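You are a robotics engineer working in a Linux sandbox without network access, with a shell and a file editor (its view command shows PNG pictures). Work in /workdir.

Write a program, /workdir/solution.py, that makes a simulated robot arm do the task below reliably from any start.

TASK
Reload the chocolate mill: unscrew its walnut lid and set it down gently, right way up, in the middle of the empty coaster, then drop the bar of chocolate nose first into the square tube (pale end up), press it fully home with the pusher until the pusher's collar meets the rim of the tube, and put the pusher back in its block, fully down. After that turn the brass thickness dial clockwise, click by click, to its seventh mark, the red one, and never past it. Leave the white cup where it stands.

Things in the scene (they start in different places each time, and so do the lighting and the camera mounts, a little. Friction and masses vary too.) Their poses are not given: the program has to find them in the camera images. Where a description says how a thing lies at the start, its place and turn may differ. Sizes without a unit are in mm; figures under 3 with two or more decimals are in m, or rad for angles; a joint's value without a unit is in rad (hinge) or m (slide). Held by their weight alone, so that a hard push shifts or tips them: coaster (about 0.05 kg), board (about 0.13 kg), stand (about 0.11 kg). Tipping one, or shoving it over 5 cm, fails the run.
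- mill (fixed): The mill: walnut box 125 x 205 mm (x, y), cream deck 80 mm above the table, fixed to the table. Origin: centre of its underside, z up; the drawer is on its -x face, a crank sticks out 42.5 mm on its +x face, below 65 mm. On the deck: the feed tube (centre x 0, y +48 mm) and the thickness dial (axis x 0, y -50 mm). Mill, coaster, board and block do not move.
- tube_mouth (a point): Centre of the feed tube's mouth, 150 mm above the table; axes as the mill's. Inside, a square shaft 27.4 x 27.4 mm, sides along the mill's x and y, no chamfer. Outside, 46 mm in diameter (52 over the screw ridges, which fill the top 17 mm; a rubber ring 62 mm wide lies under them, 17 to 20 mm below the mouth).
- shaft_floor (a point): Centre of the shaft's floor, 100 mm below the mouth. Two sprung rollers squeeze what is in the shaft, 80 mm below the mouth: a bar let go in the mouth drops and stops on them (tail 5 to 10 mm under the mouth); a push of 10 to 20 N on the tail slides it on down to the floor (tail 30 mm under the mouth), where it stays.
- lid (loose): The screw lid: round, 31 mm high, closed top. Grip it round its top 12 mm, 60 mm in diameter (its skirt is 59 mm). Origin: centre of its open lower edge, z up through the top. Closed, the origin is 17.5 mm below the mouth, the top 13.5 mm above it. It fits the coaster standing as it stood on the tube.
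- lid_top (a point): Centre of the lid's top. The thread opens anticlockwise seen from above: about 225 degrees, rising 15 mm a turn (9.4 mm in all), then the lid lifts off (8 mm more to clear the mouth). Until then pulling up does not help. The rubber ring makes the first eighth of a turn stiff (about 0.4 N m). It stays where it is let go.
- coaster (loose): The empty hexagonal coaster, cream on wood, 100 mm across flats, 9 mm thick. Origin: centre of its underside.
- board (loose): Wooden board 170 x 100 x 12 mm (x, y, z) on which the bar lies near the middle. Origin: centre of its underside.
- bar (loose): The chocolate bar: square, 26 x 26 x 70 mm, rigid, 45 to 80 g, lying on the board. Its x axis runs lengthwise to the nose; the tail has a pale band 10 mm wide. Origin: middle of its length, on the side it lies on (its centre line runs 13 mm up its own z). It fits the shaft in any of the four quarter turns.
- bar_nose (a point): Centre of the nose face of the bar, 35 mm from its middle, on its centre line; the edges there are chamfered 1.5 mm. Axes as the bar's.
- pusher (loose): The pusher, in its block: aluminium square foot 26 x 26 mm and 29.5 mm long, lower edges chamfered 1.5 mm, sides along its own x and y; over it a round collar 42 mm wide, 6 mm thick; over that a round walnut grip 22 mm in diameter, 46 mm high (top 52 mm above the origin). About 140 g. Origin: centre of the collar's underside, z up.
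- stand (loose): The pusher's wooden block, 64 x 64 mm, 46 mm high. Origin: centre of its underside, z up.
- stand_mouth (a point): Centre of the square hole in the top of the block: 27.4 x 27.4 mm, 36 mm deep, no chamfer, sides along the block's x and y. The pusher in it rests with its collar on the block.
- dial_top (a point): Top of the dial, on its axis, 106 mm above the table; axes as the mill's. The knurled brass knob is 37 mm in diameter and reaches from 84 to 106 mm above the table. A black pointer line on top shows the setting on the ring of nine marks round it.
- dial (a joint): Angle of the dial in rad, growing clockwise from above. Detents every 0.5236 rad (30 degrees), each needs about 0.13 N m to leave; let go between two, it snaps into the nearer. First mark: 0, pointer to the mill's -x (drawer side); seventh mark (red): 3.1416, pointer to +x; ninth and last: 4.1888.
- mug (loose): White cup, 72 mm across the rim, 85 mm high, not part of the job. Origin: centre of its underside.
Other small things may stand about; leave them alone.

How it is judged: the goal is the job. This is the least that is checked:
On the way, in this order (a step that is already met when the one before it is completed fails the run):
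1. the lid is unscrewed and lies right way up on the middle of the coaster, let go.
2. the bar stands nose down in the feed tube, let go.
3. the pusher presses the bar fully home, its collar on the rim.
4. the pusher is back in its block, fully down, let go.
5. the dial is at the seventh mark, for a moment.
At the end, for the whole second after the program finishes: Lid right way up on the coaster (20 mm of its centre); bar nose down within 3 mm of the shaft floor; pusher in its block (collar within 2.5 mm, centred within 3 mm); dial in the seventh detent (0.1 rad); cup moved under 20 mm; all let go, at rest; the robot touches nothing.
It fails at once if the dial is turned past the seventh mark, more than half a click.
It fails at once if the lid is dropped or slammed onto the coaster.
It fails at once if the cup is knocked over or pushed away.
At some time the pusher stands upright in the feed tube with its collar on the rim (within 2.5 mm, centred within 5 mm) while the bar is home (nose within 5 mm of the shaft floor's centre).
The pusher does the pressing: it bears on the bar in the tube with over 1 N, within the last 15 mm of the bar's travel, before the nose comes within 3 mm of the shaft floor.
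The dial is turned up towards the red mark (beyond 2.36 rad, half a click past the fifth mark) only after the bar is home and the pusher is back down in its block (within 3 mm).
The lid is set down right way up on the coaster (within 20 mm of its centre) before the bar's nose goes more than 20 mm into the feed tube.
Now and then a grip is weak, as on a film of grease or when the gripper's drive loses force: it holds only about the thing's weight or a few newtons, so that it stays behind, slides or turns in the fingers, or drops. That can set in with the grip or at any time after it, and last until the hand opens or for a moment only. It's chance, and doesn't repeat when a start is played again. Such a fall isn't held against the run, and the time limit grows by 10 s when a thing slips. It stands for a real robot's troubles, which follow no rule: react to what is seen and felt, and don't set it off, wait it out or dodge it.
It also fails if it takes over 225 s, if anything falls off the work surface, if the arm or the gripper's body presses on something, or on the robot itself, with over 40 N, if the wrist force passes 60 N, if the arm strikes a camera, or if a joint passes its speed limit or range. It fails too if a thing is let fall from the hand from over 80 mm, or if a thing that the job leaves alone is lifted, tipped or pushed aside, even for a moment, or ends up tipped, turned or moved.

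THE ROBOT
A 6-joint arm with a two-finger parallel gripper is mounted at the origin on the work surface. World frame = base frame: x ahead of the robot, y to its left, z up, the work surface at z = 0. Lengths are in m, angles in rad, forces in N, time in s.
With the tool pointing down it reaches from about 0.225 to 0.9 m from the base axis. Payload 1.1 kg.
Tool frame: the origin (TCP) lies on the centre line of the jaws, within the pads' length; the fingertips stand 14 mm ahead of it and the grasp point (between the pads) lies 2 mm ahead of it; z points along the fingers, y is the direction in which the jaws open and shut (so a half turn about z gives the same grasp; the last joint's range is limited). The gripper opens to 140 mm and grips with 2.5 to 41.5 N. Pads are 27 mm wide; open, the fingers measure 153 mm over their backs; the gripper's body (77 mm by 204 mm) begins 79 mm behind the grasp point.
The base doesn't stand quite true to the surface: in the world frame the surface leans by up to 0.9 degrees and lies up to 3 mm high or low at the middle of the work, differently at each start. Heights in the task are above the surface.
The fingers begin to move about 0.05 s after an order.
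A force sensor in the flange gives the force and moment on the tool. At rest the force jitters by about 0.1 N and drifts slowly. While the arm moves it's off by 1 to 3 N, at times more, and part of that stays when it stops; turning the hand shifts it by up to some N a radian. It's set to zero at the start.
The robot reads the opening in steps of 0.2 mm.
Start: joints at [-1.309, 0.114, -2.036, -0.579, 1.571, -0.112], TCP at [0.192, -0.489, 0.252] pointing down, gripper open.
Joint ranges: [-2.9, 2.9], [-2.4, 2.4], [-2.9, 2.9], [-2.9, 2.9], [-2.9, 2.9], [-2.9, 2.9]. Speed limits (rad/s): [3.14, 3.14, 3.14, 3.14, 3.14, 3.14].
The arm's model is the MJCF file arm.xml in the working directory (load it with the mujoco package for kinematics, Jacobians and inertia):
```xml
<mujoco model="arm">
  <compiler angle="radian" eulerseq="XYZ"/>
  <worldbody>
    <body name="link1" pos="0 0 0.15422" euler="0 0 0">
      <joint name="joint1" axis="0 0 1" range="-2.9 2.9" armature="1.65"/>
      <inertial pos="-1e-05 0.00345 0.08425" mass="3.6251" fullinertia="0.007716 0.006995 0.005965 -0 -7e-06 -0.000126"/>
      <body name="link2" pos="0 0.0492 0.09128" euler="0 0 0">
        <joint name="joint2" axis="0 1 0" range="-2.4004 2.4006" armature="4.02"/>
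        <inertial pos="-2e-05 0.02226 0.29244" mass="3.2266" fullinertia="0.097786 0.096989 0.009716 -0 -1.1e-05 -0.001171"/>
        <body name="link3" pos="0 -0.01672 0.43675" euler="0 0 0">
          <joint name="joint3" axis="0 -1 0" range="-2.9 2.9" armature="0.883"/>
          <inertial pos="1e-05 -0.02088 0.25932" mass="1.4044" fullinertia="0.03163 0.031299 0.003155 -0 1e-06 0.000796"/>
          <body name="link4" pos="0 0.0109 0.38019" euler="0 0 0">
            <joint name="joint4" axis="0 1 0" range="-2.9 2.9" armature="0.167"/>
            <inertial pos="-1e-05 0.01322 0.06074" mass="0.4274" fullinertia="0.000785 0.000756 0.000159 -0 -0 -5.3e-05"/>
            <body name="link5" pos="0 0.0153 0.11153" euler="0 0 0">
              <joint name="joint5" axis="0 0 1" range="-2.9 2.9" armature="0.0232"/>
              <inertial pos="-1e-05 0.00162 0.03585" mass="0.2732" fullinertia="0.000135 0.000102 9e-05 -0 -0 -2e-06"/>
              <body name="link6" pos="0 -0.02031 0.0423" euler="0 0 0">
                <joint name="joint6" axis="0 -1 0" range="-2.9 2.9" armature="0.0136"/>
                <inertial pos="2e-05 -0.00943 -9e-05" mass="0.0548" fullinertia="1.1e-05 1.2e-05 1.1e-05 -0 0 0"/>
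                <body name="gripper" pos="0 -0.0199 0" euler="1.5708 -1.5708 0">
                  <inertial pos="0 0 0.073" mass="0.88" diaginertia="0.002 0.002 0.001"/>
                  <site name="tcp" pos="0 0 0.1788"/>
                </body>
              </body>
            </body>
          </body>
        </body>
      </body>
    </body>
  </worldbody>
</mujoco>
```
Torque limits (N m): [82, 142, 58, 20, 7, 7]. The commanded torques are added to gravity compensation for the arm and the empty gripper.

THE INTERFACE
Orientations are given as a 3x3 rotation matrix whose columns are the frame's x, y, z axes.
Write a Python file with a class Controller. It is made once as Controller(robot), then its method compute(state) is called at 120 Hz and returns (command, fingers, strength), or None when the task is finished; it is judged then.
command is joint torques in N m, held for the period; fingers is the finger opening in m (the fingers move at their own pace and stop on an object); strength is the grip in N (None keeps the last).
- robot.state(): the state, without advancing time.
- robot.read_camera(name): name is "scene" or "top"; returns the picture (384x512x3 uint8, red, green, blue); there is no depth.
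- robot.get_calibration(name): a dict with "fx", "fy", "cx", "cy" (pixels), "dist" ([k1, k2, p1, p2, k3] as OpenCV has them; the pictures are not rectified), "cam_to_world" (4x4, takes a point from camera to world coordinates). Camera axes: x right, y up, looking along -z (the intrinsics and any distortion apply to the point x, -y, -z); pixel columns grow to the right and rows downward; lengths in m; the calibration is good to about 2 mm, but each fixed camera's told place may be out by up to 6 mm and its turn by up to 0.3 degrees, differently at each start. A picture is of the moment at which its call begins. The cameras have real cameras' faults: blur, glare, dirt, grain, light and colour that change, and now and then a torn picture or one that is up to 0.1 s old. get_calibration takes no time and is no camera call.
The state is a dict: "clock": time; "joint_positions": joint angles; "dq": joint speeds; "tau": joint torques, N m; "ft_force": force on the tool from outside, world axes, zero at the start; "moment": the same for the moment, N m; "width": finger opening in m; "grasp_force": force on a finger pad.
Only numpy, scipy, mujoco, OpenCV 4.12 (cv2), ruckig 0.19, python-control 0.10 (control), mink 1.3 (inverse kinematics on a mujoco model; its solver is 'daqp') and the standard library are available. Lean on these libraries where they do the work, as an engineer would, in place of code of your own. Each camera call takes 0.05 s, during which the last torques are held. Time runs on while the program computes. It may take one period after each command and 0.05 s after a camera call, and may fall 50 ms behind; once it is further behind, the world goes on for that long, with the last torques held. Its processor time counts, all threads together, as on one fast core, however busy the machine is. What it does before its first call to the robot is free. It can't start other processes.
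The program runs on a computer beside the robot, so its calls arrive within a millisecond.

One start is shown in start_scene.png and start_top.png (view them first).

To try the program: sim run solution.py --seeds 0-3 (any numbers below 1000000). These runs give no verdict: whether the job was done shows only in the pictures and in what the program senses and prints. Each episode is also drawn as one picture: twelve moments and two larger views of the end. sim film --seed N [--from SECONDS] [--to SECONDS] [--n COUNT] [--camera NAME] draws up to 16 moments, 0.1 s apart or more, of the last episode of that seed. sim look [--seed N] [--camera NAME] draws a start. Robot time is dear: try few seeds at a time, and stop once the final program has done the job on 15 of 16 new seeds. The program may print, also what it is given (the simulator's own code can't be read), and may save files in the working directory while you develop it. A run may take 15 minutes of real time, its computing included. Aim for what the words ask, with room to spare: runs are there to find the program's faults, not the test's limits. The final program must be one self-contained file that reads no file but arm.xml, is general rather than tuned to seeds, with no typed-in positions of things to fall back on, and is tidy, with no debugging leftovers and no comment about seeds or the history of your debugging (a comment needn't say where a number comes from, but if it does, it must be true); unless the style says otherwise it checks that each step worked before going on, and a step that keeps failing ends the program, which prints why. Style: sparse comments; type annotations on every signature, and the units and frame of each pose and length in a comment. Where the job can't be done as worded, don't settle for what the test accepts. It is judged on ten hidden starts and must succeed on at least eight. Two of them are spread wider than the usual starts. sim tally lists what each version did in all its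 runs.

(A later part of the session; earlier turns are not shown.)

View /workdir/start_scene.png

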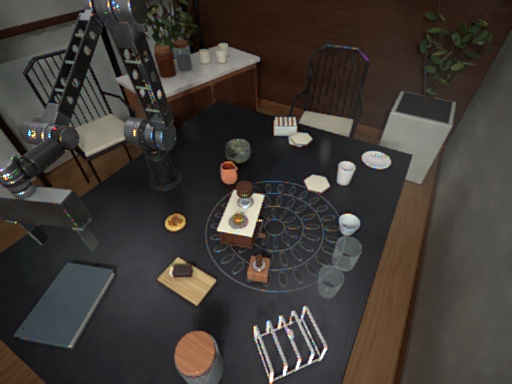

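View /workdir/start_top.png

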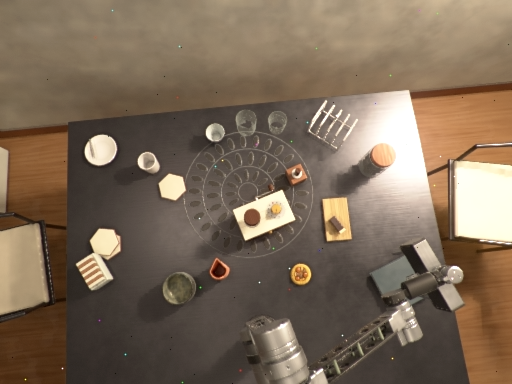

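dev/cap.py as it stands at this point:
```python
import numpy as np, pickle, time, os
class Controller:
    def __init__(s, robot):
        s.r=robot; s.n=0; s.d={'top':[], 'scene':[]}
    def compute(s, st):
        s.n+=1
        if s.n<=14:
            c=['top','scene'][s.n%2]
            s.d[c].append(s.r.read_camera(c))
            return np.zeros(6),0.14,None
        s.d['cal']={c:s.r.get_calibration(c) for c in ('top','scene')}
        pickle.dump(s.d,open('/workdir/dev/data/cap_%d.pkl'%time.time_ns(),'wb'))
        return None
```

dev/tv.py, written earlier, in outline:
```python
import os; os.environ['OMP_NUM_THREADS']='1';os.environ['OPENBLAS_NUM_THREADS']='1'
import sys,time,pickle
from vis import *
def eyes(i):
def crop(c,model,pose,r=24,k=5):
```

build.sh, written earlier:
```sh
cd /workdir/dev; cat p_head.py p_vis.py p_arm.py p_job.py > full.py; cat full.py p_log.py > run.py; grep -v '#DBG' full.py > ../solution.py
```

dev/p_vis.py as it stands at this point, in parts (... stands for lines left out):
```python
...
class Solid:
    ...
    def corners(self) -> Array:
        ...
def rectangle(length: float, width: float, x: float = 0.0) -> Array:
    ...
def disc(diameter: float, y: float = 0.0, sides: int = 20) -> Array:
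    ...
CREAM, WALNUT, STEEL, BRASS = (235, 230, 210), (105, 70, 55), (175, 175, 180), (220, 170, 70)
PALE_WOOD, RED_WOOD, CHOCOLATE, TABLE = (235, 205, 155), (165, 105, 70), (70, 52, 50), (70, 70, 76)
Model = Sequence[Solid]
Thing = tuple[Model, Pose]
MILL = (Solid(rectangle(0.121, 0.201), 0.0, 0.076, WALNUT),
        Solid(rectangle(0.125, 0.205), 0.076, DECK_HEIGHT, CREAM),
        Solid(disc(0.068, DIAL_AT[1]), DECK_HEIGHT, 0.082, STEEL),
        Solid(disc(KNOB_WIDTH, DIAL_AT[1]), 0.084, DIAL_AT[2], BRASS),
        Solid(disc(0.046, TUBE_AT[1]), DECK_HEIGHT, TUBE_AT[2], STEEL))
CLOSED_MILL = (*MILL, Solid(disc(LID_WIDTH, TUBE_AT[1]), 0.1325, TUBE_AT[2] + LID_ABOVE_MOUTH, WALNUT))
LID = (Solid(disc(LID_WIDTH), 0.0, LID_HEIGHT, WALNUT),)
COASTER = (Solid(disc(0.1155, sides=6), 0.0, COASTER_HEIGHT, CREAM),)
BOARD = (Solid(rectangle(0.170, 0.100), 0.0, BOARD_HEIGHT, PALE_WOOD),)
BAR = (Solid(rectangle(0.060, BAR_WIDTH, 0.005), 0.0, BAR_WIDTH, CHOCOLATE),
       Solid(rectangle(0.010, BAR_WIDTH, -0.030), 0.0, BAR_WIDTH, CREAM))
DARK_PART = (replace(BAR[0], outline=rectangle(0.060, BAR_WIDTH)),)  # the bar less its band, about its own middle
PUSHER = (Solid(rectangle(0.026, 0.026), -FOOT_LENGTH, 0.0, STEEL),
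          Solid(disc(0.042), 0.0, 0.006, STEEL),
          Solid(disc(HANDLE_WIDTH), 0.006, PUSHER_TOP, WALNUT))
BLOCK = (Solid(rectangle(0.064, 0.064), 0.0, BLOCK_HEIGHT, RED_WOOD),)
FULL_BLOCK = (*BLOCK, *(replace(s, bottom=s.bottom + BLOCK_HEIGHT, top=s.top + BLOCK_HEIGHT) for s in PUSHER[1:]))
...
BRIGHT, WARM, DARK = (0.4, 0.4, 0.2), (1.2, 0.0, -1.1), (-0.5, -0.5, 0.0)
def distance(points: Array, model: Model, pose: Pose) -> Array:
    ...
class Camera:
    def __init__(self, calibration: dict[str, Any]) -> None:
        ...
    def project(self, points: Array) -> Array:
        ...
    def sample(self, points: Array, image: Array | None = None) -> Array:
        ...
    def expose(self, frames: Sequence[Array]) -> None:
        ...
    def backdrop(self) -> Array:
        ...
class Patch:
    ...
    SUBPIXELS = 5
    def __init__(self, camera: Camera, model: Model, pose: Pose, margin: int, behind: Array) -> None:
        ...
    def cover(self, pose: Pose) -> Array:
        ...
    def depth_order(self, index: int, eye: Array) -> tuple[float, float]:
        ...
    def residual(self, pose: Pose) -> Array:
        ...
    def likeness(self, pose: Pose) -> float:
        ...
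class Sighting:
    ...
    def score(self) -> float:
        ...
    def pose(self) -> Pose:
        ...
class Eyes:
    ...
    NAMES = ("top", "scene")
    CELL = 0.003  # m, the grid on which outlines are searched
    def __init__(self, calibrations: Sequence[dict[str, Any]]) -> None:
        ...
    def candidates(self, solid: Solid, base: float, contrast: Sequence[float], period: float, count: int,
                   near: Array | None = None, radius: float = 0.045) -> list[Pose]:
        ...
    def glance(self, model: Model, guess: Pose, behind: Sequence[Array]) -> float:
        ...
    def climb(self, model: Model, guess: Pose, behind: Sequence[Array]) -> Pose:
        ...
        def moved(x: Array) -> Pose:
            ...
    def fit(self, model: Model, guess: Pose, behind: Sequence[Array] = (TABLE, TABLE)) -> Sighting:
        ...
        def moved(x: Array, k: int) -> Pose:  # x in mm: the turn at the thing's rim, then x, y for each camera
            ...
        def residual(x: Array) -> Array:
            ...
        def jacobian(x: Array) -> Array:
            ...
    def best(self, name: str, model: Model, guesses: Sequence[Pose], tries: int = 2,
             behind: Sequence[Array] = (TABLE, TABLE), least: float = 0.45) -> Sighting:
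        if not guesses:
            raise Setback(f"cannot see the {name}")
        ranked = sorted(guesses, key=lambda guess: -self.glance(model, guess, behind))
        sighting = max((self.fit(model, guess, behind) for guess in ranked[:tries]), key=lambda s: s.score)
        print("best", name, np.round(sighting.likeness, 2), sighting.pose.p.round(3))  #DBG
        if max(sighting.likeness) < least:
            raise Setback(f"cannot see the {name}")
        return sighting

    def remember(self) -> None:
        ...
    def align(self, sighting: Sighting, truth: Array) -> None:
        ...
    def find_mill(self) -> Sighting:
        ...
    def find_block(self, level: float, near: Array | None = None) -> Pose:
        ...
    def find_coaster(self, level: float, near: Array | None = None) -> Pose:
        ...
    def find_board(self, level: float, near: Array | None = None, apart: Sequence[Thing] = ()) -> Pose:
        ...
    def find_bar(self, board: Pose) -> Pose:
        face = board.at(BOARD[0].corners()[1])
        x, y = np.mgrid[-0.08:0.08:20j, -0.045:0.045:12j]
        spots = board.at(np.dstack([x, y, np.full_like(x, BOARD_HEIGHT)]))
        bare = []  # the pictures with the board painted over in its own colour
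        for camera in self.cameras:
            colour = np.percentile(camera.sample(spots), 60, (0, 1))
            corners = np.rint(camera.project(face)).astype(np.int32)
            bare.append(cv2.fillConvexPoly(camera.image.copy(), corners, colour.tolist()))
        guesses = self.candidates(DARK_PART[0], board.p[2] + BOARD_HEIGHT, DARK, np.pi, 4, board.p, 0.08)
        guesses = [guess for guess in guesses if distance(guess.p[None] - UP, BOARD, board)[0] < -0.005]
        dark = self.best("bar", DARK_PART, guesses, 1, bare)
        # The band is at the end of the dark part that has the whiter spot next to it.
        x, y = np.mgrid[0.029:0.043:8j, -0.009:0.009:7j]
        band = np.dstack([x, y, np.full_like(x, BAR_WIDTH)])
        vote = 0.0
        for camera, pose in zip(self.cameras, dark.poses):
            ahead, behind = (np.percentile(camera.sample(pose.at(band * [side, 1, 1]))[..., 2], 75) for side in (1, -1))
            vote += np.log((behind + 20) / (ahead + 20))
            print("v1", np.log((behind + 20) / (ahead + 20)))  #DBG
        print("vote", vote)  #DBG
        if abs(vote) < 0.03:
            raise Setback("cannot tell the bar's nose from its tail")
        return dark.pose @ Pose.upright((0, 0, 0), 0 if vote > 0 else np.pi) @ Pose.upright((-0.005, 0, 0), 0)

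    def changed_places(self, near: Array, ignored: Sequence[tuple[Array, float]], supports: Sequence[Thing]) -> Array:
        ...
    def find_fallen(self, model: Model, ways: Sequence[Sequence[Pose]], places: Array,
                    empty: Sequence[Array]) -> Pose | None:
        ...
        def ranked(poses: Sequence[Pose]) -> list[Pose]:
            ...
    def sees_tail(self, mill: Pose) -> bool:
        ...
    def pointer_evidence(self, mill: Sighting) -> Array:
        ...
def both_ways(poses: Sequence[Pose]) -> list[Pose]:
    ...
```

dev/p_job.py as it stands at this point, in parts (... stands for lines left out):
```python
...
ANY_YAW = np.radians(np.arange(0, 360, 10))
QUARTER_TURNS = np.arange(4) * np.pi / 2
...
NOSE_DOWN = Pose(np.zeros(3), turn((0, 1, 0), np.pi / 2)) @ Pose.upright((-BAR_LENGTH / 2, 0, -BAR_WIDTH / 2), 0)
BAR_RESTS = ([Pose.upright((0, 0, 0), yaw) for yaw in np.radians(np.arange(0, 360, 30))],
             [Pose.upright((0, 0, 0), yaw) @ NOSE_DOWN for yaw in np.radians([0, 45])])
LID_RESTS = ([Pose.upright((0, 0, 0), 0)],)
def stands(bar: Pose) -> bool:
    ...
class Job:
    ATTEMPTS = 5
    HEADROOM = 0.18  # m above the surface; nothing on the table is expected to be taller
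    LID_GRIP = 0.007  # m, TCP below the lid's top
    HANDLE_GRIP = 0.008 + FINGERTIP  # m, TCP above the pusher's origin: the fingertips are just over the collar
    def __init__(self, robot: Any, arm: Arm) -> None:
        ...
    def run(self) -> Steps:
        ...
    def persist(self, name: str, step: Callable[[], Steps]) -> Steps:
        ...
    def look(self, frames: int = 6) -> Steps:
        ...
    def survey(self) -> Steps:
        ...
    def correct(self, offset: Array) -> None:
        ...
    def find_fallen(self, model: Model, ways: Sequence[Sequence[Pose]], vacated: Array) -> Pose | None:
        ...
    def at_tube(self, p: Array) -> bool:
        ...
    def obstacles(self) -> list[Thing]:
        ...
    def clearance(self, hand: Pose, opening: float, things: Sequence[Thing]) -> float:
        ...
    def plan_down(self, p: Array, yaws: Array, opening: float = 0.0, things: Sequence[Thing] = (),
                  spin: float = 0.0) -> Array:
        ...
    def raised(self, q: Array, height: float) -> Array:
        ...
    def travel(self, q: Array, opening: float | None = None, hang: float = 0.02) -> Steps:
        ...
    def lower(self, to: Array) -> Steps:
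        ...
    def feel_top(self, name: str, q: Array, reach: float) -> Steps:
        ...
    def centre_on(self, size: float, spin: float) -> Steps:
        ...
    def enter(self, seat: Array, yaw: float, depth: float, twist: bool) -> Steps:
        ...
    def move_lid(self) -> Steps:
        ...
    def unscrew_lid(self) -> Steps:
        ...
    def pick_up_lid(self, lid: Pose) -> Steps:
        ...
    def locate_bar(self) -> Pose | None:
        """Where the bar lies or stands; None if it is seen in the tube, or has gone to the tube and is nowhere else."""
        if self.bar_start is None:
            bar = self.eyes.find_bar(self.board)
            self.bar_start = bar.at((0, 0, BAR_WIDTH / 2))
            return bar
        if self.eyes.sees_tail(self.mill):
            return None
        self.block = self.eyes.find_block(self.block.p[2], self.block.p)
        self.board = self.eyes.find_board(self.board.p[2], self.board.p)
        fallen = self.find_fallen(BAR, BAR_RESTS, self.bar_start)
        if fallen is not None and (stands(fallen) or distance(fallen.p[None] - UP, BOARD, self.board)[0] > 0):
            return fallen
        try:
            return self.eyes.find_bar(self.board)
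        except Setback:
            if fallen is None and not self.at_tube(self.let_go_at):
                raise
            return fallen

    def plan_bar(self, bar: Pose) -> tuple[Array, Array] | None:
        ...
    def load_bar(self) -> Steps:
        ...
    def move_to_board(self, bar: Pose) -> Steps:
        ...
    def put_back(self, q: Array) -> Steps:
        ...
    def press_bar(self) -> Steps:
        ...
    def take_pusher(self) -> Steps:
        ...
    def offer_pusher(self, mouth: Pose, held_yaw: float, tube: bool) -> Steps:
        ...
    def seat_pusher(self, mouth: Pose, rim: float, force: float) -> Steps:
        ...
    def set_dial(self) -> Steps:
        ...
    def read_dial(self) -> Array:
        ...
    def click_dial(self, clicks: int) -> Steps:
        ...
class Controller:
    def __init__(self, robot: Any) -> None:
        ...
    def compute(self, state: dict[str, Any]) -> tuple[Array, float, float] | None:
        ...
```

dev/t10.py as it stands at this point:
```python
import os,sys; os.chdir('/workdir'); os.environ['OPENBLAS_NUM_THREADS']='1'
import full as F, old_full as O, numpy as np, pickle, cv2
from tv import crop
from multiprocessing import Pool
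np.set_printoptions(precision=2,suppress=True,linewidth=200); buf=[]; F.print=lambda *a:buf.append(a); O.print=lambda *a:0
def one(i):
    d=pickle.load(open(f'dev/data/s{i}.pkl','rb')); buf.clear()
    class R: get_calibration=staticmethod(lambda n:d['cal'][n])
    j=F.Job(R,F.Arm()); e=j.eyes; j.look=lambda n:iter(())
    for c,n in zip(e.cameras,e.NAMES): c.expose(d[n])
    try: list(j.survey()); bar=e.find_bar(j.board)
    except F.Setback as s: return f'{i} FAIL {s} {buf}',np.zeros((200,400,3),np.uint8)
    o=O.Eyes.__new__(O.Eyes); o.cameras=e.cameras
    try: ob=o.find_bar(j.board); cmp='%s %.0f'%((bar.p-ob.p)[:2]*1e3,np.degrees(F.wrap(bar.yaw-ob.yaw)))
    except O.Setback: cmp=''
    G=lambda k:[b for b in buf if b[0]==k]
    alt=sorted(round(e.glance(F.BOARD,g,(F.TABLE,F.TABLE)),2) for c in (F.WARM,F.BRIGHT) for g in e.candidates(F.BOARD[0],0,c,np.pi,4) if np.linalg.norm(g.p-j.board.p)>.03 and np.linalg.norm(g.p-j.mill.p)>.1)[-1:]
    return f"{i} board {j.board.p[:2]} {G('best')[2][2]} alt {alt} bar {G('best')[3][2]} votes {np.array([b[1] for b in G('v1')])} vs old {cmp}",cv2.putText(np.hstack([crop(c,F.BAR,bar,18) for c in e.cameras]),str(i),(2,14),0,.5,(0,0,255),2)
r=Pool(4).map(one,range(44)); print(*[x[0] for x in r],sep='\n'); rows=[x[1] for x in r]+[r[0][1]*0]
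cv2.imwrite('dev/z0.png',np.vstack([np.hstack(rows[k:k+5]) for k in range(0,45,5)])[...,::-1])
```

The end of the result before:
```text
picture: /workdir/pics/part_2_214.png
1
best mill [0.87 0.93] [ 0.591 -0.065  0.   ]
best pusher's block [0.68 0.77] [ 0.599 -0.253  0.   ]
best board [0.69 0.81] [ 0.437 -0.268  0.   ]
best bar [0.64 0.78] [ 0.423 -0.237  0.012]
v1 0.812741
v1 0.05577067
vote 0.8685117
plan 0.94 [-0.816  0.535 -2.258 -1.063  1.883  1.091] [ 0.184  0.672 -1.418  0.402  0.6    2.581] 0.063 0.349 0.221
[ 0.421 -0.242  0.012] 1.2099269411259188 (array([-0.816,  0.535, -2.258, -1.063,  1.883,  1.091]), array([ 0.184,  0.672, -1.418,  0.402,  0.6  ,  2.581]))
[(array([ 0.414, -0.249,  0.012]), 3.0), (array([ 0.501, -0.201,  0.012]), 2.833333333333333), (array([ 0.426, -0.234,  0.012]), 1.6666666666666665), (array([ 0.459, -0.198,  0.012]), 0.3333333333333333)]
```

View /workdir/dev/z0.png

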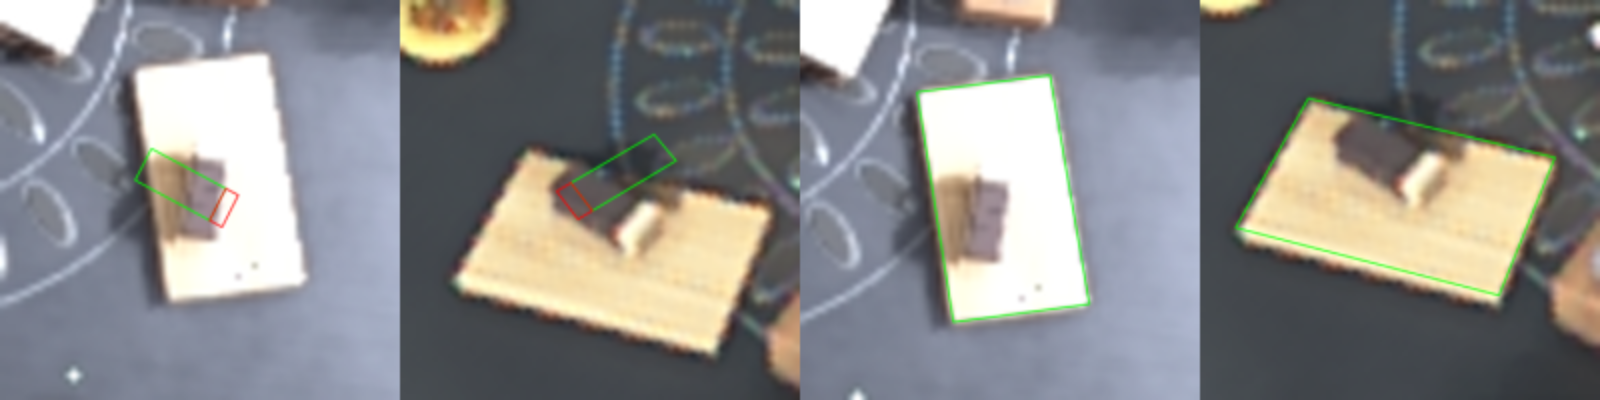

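```bash
cd /workdir/dev; python3 - <<'E'
s=open('p_vis.py').read()
s=s.replace('''        guesses = [guess for guess in guesses if distance(guess.p[None] - UP, BOARD, board)[0] < -0.005]
        dark = self.best("bar", DARK_PART, guesses, 1, bare)
''','''        underside = DARK_PART[0].corners()[0] - UP
        guesses = [guess for guess in guesses if distance(guess.at(underside), BOARD, board).max() < 0.008]
        dark = self.best("bar", DARK_PART, guesses, 3, bare)
''').replace("DARK, np.pi, 4, board.p","DARK, np.pi, 6, board.p")
s=s.replace('''        sighting = max((self.fit(model, guess, behind) for guess in ranked[:tries]), key=lambda s: s.score)
''','''        sighting = max((self.fit(model, guess, behind) for guess in ranked[:tries]), key=lambda s: s.score)
        print("alts", name, sighting.score, [(round(s.score, 2), round(np.degrees(wrap(s.pose.yaw - sighting.pose.yaw, np.pi))), round(1e3 * np.linalg.norm(s.pose.p - sighting.pose.p))) for s in (self.fit(model, g, behind) for g in ranked[:tries])] if name == "bar" else 0)  #DBG
''')
open('p_vis.py','w').write(s)
s=open('p_job.py').read()
s=s.replace('''        if self.eyes.sees_tail(self.mill):
''','''        if self.eyes.sees_tail(self.mill):
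            print("The bar's pale end shows in the tube.")
''')
open('p_job.py','w').write(s)
E
sh build.sh; cd ..; sim run dev/cap.py --seeds 300-329 | grep -c ran; i=45; for f in $(ls dev/data/cap_*); do mv $f dev/data/s$i.pkl; i=$((i+1)); done; cd dev; cat > t10.py <<'E'
import os,sys; os.chdir('/workdir'); os.environ['OPENBLAS_NUM_THREADS']='1'
import full as F, old_full as O, numpy as np, pickle, cv2
from tv import crop
from multiprocessing import Pool
np.set_printoptions(precision=2,suppress=True,linewidth=200); buf=[]; F.print=lambda *a:buf.append(a); O.print=lambda *a:0
def one(i):
    d=pickle.load(open(f'dev/data/s{i}.pkl','rb')); buf.clear()
    class R: get_calibration=staticmethod(lambda n:d['cal'][n])
    j=F.Job(R,F.Arm()); e=j.eyes; j.look=lambda n:iter(())
    for c,n in zip(e.cameras,e.NAMES): c.expose(d[n])
    try: list(j.survey()); bar=e.find_bar(j.board)
    except F.Setback as s: return f'{i} FAIL {s} {buf}',np.zeros((160,800,3),np.uint8)
    o=O.Eyes.__new__(O.Eyes); o.cameras=e.cameras
    try: ob=o.find_bar(j.board); cmp='%.0fmm %.0f'%(np.linalg.norm(bar.p-ob.p)*1e3,np.degrees(F.wrap(bar.yaw-ob.yaw)))
    except O.Setback: cmp=''
    G=lambda k:[b for b in buf if b[0]==k]; ev=np.sort(e.pointer_evidence(e.fit(F.MILL,j.mill))); p=j.plan_bar(bar)
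    jar=p and j.clearance(j.kinematics.forward(p[0]),.05,[((F.Solid(F.disc(.096),0,.155,(0,0,0)),),F.Pose.upright((.63,-.52,0),0))])
    c0=e.cameras[0]; im=np.hstack([crop(c0,F.CLOSED_MILL,j.mill,42),crop(c0,F.COASTER,j.coaster,22),crop(c0,F.FULL_BLOCK,j.block,16)]+[crop(c,F.BAR,bar,18) for c in e.cameras])
    return f"{i} bar {G('best')[3][2]} {G('alts')[3][3]} votes {np.array([b[1] for b in G('v1')])} old {cmp} dial {ev[-1]-ev[-2]:.0f} jar {jar and round(jar*1e3)}",cv2.putText(cv2.resize(im,(800,160),interpolation=cv2.INTER_AREA),str(i),(2,14),0,.5,(255,255,0),2)
r=Pool(4).map(one,range(75)); print(*[x[0] for x in r],sep='\n'); rows=[x[1] for x in r[44:]]+[r[0][1]*0]
for n,v in (('z0',rows[:16]),('z1',rows[16:])): cv2.imwrite(f'dev/{n}.png',np.vstack([np.hstack(v[k:k+2]) for k in range(0,16,2)])[...,::-1])
E
python3 t10.py
```

View /workdir/dev/z0.png

View /workdir/dev/z1.png

```text
30
0 bar [0.61 0.78] [(0.36, 0, 0), (-0.43, -7, 21), (0.32, 1, 0)] votes [0.31 0.45] old 1mm 1 dial 8 jar 261
1 bar [0.64 0.84] [(0.38, 0, 0), (-0.61, 56, 19), (0.34, 1, 4)] votes [0.39 0.58] old 1mm -1 dial 14 jar 20
2 bar [0.61 0.78] [(0.31, 0, 1), (0.33, 0, 0), (0.17, -5, 12)] votes [0.19 0.41] old 3mm 0 dial 18 jar 131
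3 bar [0.91 0.92] [(0.78, 0, 0), (0.79, 0, 0), (0.78, 0, 0)] votes [0.13 0.48] old 1mm 0 dial 11 jar 74
4 bar [0.53 0.74] [(0.08, 0, 0), (-0.42, -82, 18), (0.03, -3, 15)] votes [-0.34 -0.76] old 2mm 2 dial 14 jar 224
5 bar [0.88 0.73] [(0.63, 0, 1), (0.28, 0, 11), (0.65, 0, 0)] votes [0.57 0.23] old 2mm 1 dial 8 jar 90
6 bar [0.76 0.89] [(0.65, 0, 0), (0.68, 0, 0), (0.59, 0, 1)] votes [-0.14 -1.2 ] old 0mm 0 dial 18 jar 304
7 bar [0.64 0.79] [(0.22, 0, 0), (0.22, -2, 9), (-0.36, -5, 16)] votes [-0.3  -0.96] old 1mm -3 dial 6 jar 248
8 bar [0.76 0.86] [(0.53, 0, 0), (0.52, 0, 4), (0.04, 1, 6)] votes [-0.15 -0.3 ] old 1mm -2 dial 15 jar 340
9 bar [0.8  0.91] [(0.64, 0, 1), (0.71, 0, 0)] votes [-0.04 -0.16] old 1mm 0 dial 11 jar 227
10 bar [0.63 0.77] [(0.37, 1, 1), (0.01, -7, 5), (0.38, 0, 0)] votes [-0.22 -0.27] old 3mm -2 dial 17 jar 81
11 bar [0.42 0.5 ] [(0.13, 0, 0)] votes [0.01 0.35] old 2mm 2 dial 12 jar 65
12 bar [0.78 0.43] [(0.33, 0, 0), (-0.26, 6, 2), (-0.06, 6, 6)] votes [0.29 0.27] old 2mm -0 dial 16 jar 37
13 bar [0.7  0.85] [(0.53, 0, 0), (0.47, 1, 0), (-0.18, -4, 14)] votes [-0.29 -0.84] old 0mm 3 dial 21 jar 265
14 bar [0.9  0.89] [(0.63, 0, 1), (0.66, 0, 0), (-0.56, -88, 18)] votes [0.37 0.16] old 3mm -2 dial 15 jar 222
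15 bar [0.67 0.81] [(0.5, 0, 0), (0.32, 0, 4), (0.48, 0, 0)] votes [-0.18 -0.93] old 2mm 1 dial 12 jar 224
16 bar [0.83 0.43] [(0.38, 0, 0), (0.14, 3, 6), (0.32, 0, 1)] votes [0.37 0.28] old 2mm -5 dial 11 jar 119
17 bar [0.72 0.81] [(0.48, 0, 0), (-0.04, 1, 4), (-0.16, 0, 3)] votes [0.23 0.51] old 1mm -1 dial 9 jar 116
18 bar [0.59 0.75] [(0.22, 0, 0), (0.16, 1, 2), (-0.38, 5, 12)] votes [-0.02 -0.6 ] old 1mm -4 dial 7 jar 230
19 bar [0.54 0.84] [(0.28, -1, 1), (0.36, 0, 0), (-0.27, -1, 22)] votes [-0.32 -0.29] old 3mm 1 dial 8 jar 125
20 bar [0.7  0.51] [(0.19, 0, 0), (-0.04, 22, 11), (-0.24, 27, 12)] votes [-0.05 -0.02] old 1mm 0 dial 10 jar 123
21 bar [0.79 0.48] [(0.09, 0, 3), (0.14, 0, 2), (0.24, 0, 0)] votes [0.4  0.16] old 2mm 2 dial 22 jar 180
22 bar [0.63 0.83] [(0.3, 0, 0), (0.27, -1, 8), (-0.12, 0, 1)] votes [-0.15 -1.03] old 0mm -1 dial 4 jar 271
23 bar [0.69 0.69] [(0.5, 0, 0), (0.34, 0, 5), (-0.25, -80, 17)] votes [0.56 0.51] old 3mm 2 dial 12 jar 194
24 bar [0.73 0.88] [(0.53, 0, 0), (-0.42, -80, 20), (-0.58, -76, 14)] votes [0.17 0.47] old 1mm -0 dial 13 jar 118
25 bar [0.88 0.83] [(0.66, 0, 1), (0.67, 0, 0), (0.61, 1, 1)] votes [-0.53 -0.22] old 1mm 1 dial 6 jar 203
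26 bar [0.66 0.69] [(0.38, 1, 2), (0.4, 0, 0), (-0.25, 5, 17)] votes [-0.19 -0.31] old 1mm 0 dial 20 jar 124
27 bar [0.55 0.87] [(0.33, 0, 0), (0.22, 35, 6)] votes [-0.27 -0.19] old 0mm 3 dial 21 jar 102
28 bar [0.75 0.77] [(0.47, 0, 0), (-0.21, -1, 7), (-0.24, 0, 9)] votes [-0.18 -0.13] old 2mm 1 dial 14 jar 156
29 bar [0.62 0.72] [(0.01, 12, 8), (-0.24, 3, 3), (0.02, 0, 0)] votes [ 0.03 -0.64] old 4mm -13 dial 14 jar 204
30 bar [0.55 0.87] [(0.45, 0, 0), (0.39, -1, 1), (0.07, -2, 11)] votes [0.16 0.18] old 2mm -1 dial 14 jar 93
31 bar [0.89 0.68] [(0.47, 0, 1), (0.53, 0, 0)] votes [0.73 0.41] old 3mm -1 dial 13 jar 140
32 bar [0.6  0.78] [(0.33, 0, 0), (-0.27, -7, 15), (0.29, 0, 0)] votes [0.2  0.45] old 1mm -2 dial 8 jar 137
33 bar [0.64 0.93] [(0.54, 0, 0)] votes [-0.15 -0.19] old 1mm 2 dial 13 jar 218
34 bar [0.74 0.88] [(0.52, 0, 0), (0.53, 0, 0), (-0.24, 3, 20)] votes [0.47 0.95] old 1mm -0 dial 18 jar 180
35 bar [0.57 0.86] [(0.38, 0, 0), (0.05, -2, 4), (0.19, -2, 2)] votes [0.18 0.41] old 1mm 0 dial 13 jar 211
36 bar [0.7 0.6] [(0.27, -1, 2), (0.3, 0, 0), (-0.32, -2, 18)] votes [-0.3  -0.11] old 5mm 1 dial 13 jar 114
37 bar [0.76 0.66] [(0.48, 0, 0), (0.44, 0, 2), (0.22, 8, 13)] votes [0.28 0.43] old 1mm 3 dial 13 jar 85
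38 bar [0.7  0.68] [(0.27, -2, 14), (0.23, 0, 1), (0.31, 0, 0)] votes [0.48 0.46] old  dial 12 jar 90
39 bar [0.73 0.87] [(0.49, 0, 0), (-0.53, -80, 22), (-0.61, -85, 14)] votes [-0.09 -0.23] old 2mm 1 dial 6 jar 46
40 bar [0.77 0.58] [(0.28, -1, 1), (0.32, 0, 0), (0.25, 0, 1)] votes [0.54 0.1 ] old 3mm -0 dial 10 jar 98
41 bar [0.76 0.56] [(0.39, 0, 0), (-0.02, -2, 10), (0.39, 0, 1)] votes [0.29 0.26] old 2mm 2 dial 16 jar 75
42 bar [0.67 0.79] [(0.45, 0, 0), (0.29, 1, 4), (-0.19, 0, 18)] votes [-0.27 -0.34] old 1mm 1 dial 12 jar 10
43 bar [0.78 0.81] [(0.58, 0, 0), (0.59, 0, 0), (0.52, 0, 1)] votes [-0.06 -0.21] old 1mm -1 dial 21 jar 256
44 bar [0.69 0.49] [(0.07, 0, 0)] votes [0.11 0.34] old 5mm -1 dial 11 jar 146
45 bar [0.55 0.89] [(-0.0, -1, 2), (-0.5, 5, 26), (0.17, 0, 0)] votes [ 0.24 -0.48] old 3mm 0 dial 18 jar 68
46 bar [0.73 0.94] [(0.64, 0, 0), (0.49, 0, 1), (0.39, 1, 4)] votes [0.12 0.65] old 1mm -1 dial 18 jar 278
47 bar [0.65 0.83] [(0.37, 0, 0), (-0.12, -2, 5), (0.33, 2, 2)] votes [-0.11 -1.07] old 2mm -1 dial 20 jar 280
48 bar [0.83 0.57] [(0.44, 0, 0), (0.19, -4, 3), (0.42, -1, 1)] votes [0.43 0.38] old 3mm 1 dial 19 jar 77
49 bar [0.59 0.51] [(0.05, 1, 11), (0.11, 0, 0), (-0.01, 0, 7)] votes [0.35 0.78] old 14mm 2 dial 9 jar 101
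50 bar [0.44 0.65] [(0.02, 0, 0), (-0.13, -6, 22), (-0.29, -65, 13)] votes [-0.17 -0.84] old 0mm -3 dial 12 jar 216
51 bar [0.75 0.88] [(0.56, 0, 0), (0.53, 0, 1), (0.11, 32, 14)] votes [0.21 0.74] old 0mm -1 dial 19 jar 123
52 bar [0.68 0.62] [(0.08, 0, 0), (-0.1, 90, 18), (-0.0, -2, 2)] votes [-0.28 -0.47] old 1mm 4 dial 18 jar 146
53 bar [0.68 0.85] [(0.44, 0, 0), (0.43, 0, 1)] votes [-0.22 -0.44] old 2mm 1 dial 15 jar 156
54 bar [0.57 0.8 ] [(0.29, 0, 0), (-0.16, 90, 19), (-0.27, 5, 17)] votes [0.35 0.7 ] old 3mm 1 dial 16 jar 86
55 bar [0.37 0.64] [(0.04, 0, 0), (-0.33, -8, 15), (-0.45, 84, 12)] votes [-0.27 -0.57] old 3mm -4 dial 5 jar 171
56 bar [0.73 0.78] [(0.44, 0, 0), (-0.55, -51, 8), (-0.37, 2, 10)] votes [-0.09 -0.23] old 2mm -0 dial 15 jar 116
57 bar [0.68 0.77] [(0.42, -1, 2), (0.43, 0, 0), (0.41, 0, 2)] votes [-0.   -0.06] old 1mm 1 dial 8 jar 178
58 bar [0.6  0.75] [(0.14, 0, 0), (-0.1, -19, 12), (-0.2, -21, 14)] votes [-0.24 -1.03] old 17mm -179 dial 19 jar 241
59 bar [0.71 0.44] [(0.19, 0, 0), (-0.03, 2, 5), (0.07, 5, 2)] votes [ 0.23 -0.  ] old 2mm -1 dial 18 jar 148
60 bar [0.71 0.73] [(0.3, 0, 0), (-0.33, -90, 21), (0.07, 0, 3)] votes [-0.22 -0.47] old 2mm 1 dial 11 jar 220
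61 bar [0.72 0.63] [(0.48, 0, 0), (-0.21, -16, 15), (0.47, 0, 1)] votes [-0.5  -0.34] old 2mm 2 dial 15 jar 159
62 bar [0.84 0.68] [(0.23, -1, 14), (0.52, 0, 1), (0.53, 0, 0)] votes [0.87 0.09] old 2mm 1 dial 10 jar 123
63 bar [0.69 0.57] [(0.37, 0, 1), (0.18, 8, 3), (0.37, 0, 0)] votes [0.08 0.28] old 4mm 1 dial 20 jar 142
64 bar [0.57 0.86] [(0.49, 0, 0), (0.35, -12, 1), (-0.27, 0, 3)] votes [-0.2  -0.19] old 1mm -0 dial 16 jar 222
65 bar [0.83 0.85] [(0.56, 0, 0), (0.59, 0, 0), (0.21, 0, 1)] votes [0.57 0.48] old 1mm -1 dial 20 jar 91
66 bar [0.64 0.81] [(0.34, 0, 0), (-0.41, -4, 33), (-0.14, -32, 21)] votes [-0.34 -0.68] old 1mm -2 dial 18 jar 215
67 bar [0.68 0.88] [(0.5, 0, 0), (0.09, 10, 6), (-0.31, -69, 16)] votes [-0.17 -0.71] old 1mm 3 dial 10 jar 304
68 bar [0.67 0.93] [(0.5, 0, 0), (0.46, -1, 0), (-0.21, -4, 16)] votes [0.17 0.4 ] old 1mm 0 dial 8 jar 270
69 bar [0.69 0.65] [(0.35, 0, 0), (0.32, 0, 2), (-0.5, -2, 24)] votes [-0.23 -0.08] old 3mm 1 dial 22 jar 113
70 bar [0.72 0.88] [(0.5, 0, 0), (0.28, 0, 11), (-0.47, -3, 28)] votes [-0.16 -0.73] old 2mm -2 dial 15 jar 189
71 bar [0.7  0.41] [(0.3, 0, 0), (-0.32, -15, 18), (-0.47, -7, 2)] votes [0.26 0.29] old 3mm 2 dial 12 jar 100
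72 bar [0.9 0.9] [(0.7, 0, 0), (0.71, 0, 0), (-0.57, 42, 15)] votes [0.52 0.39] old 1mm -0 dial 6 jar 124
73 bar [0.7  0.85] [(0.46, -2, 1), (-0.64, -39, 30), (0.5, 0, 0)] votes [-0.17 -0.47] old 1mm 1 dial 16 jar 300
74 bar [0.76 0.92] [(0.54, 0, 0), (0.12, 5, 4), (-0.34, -65, 14)] votes [0.12 0.33] old 0mm -2 dial 13 jar 272
```

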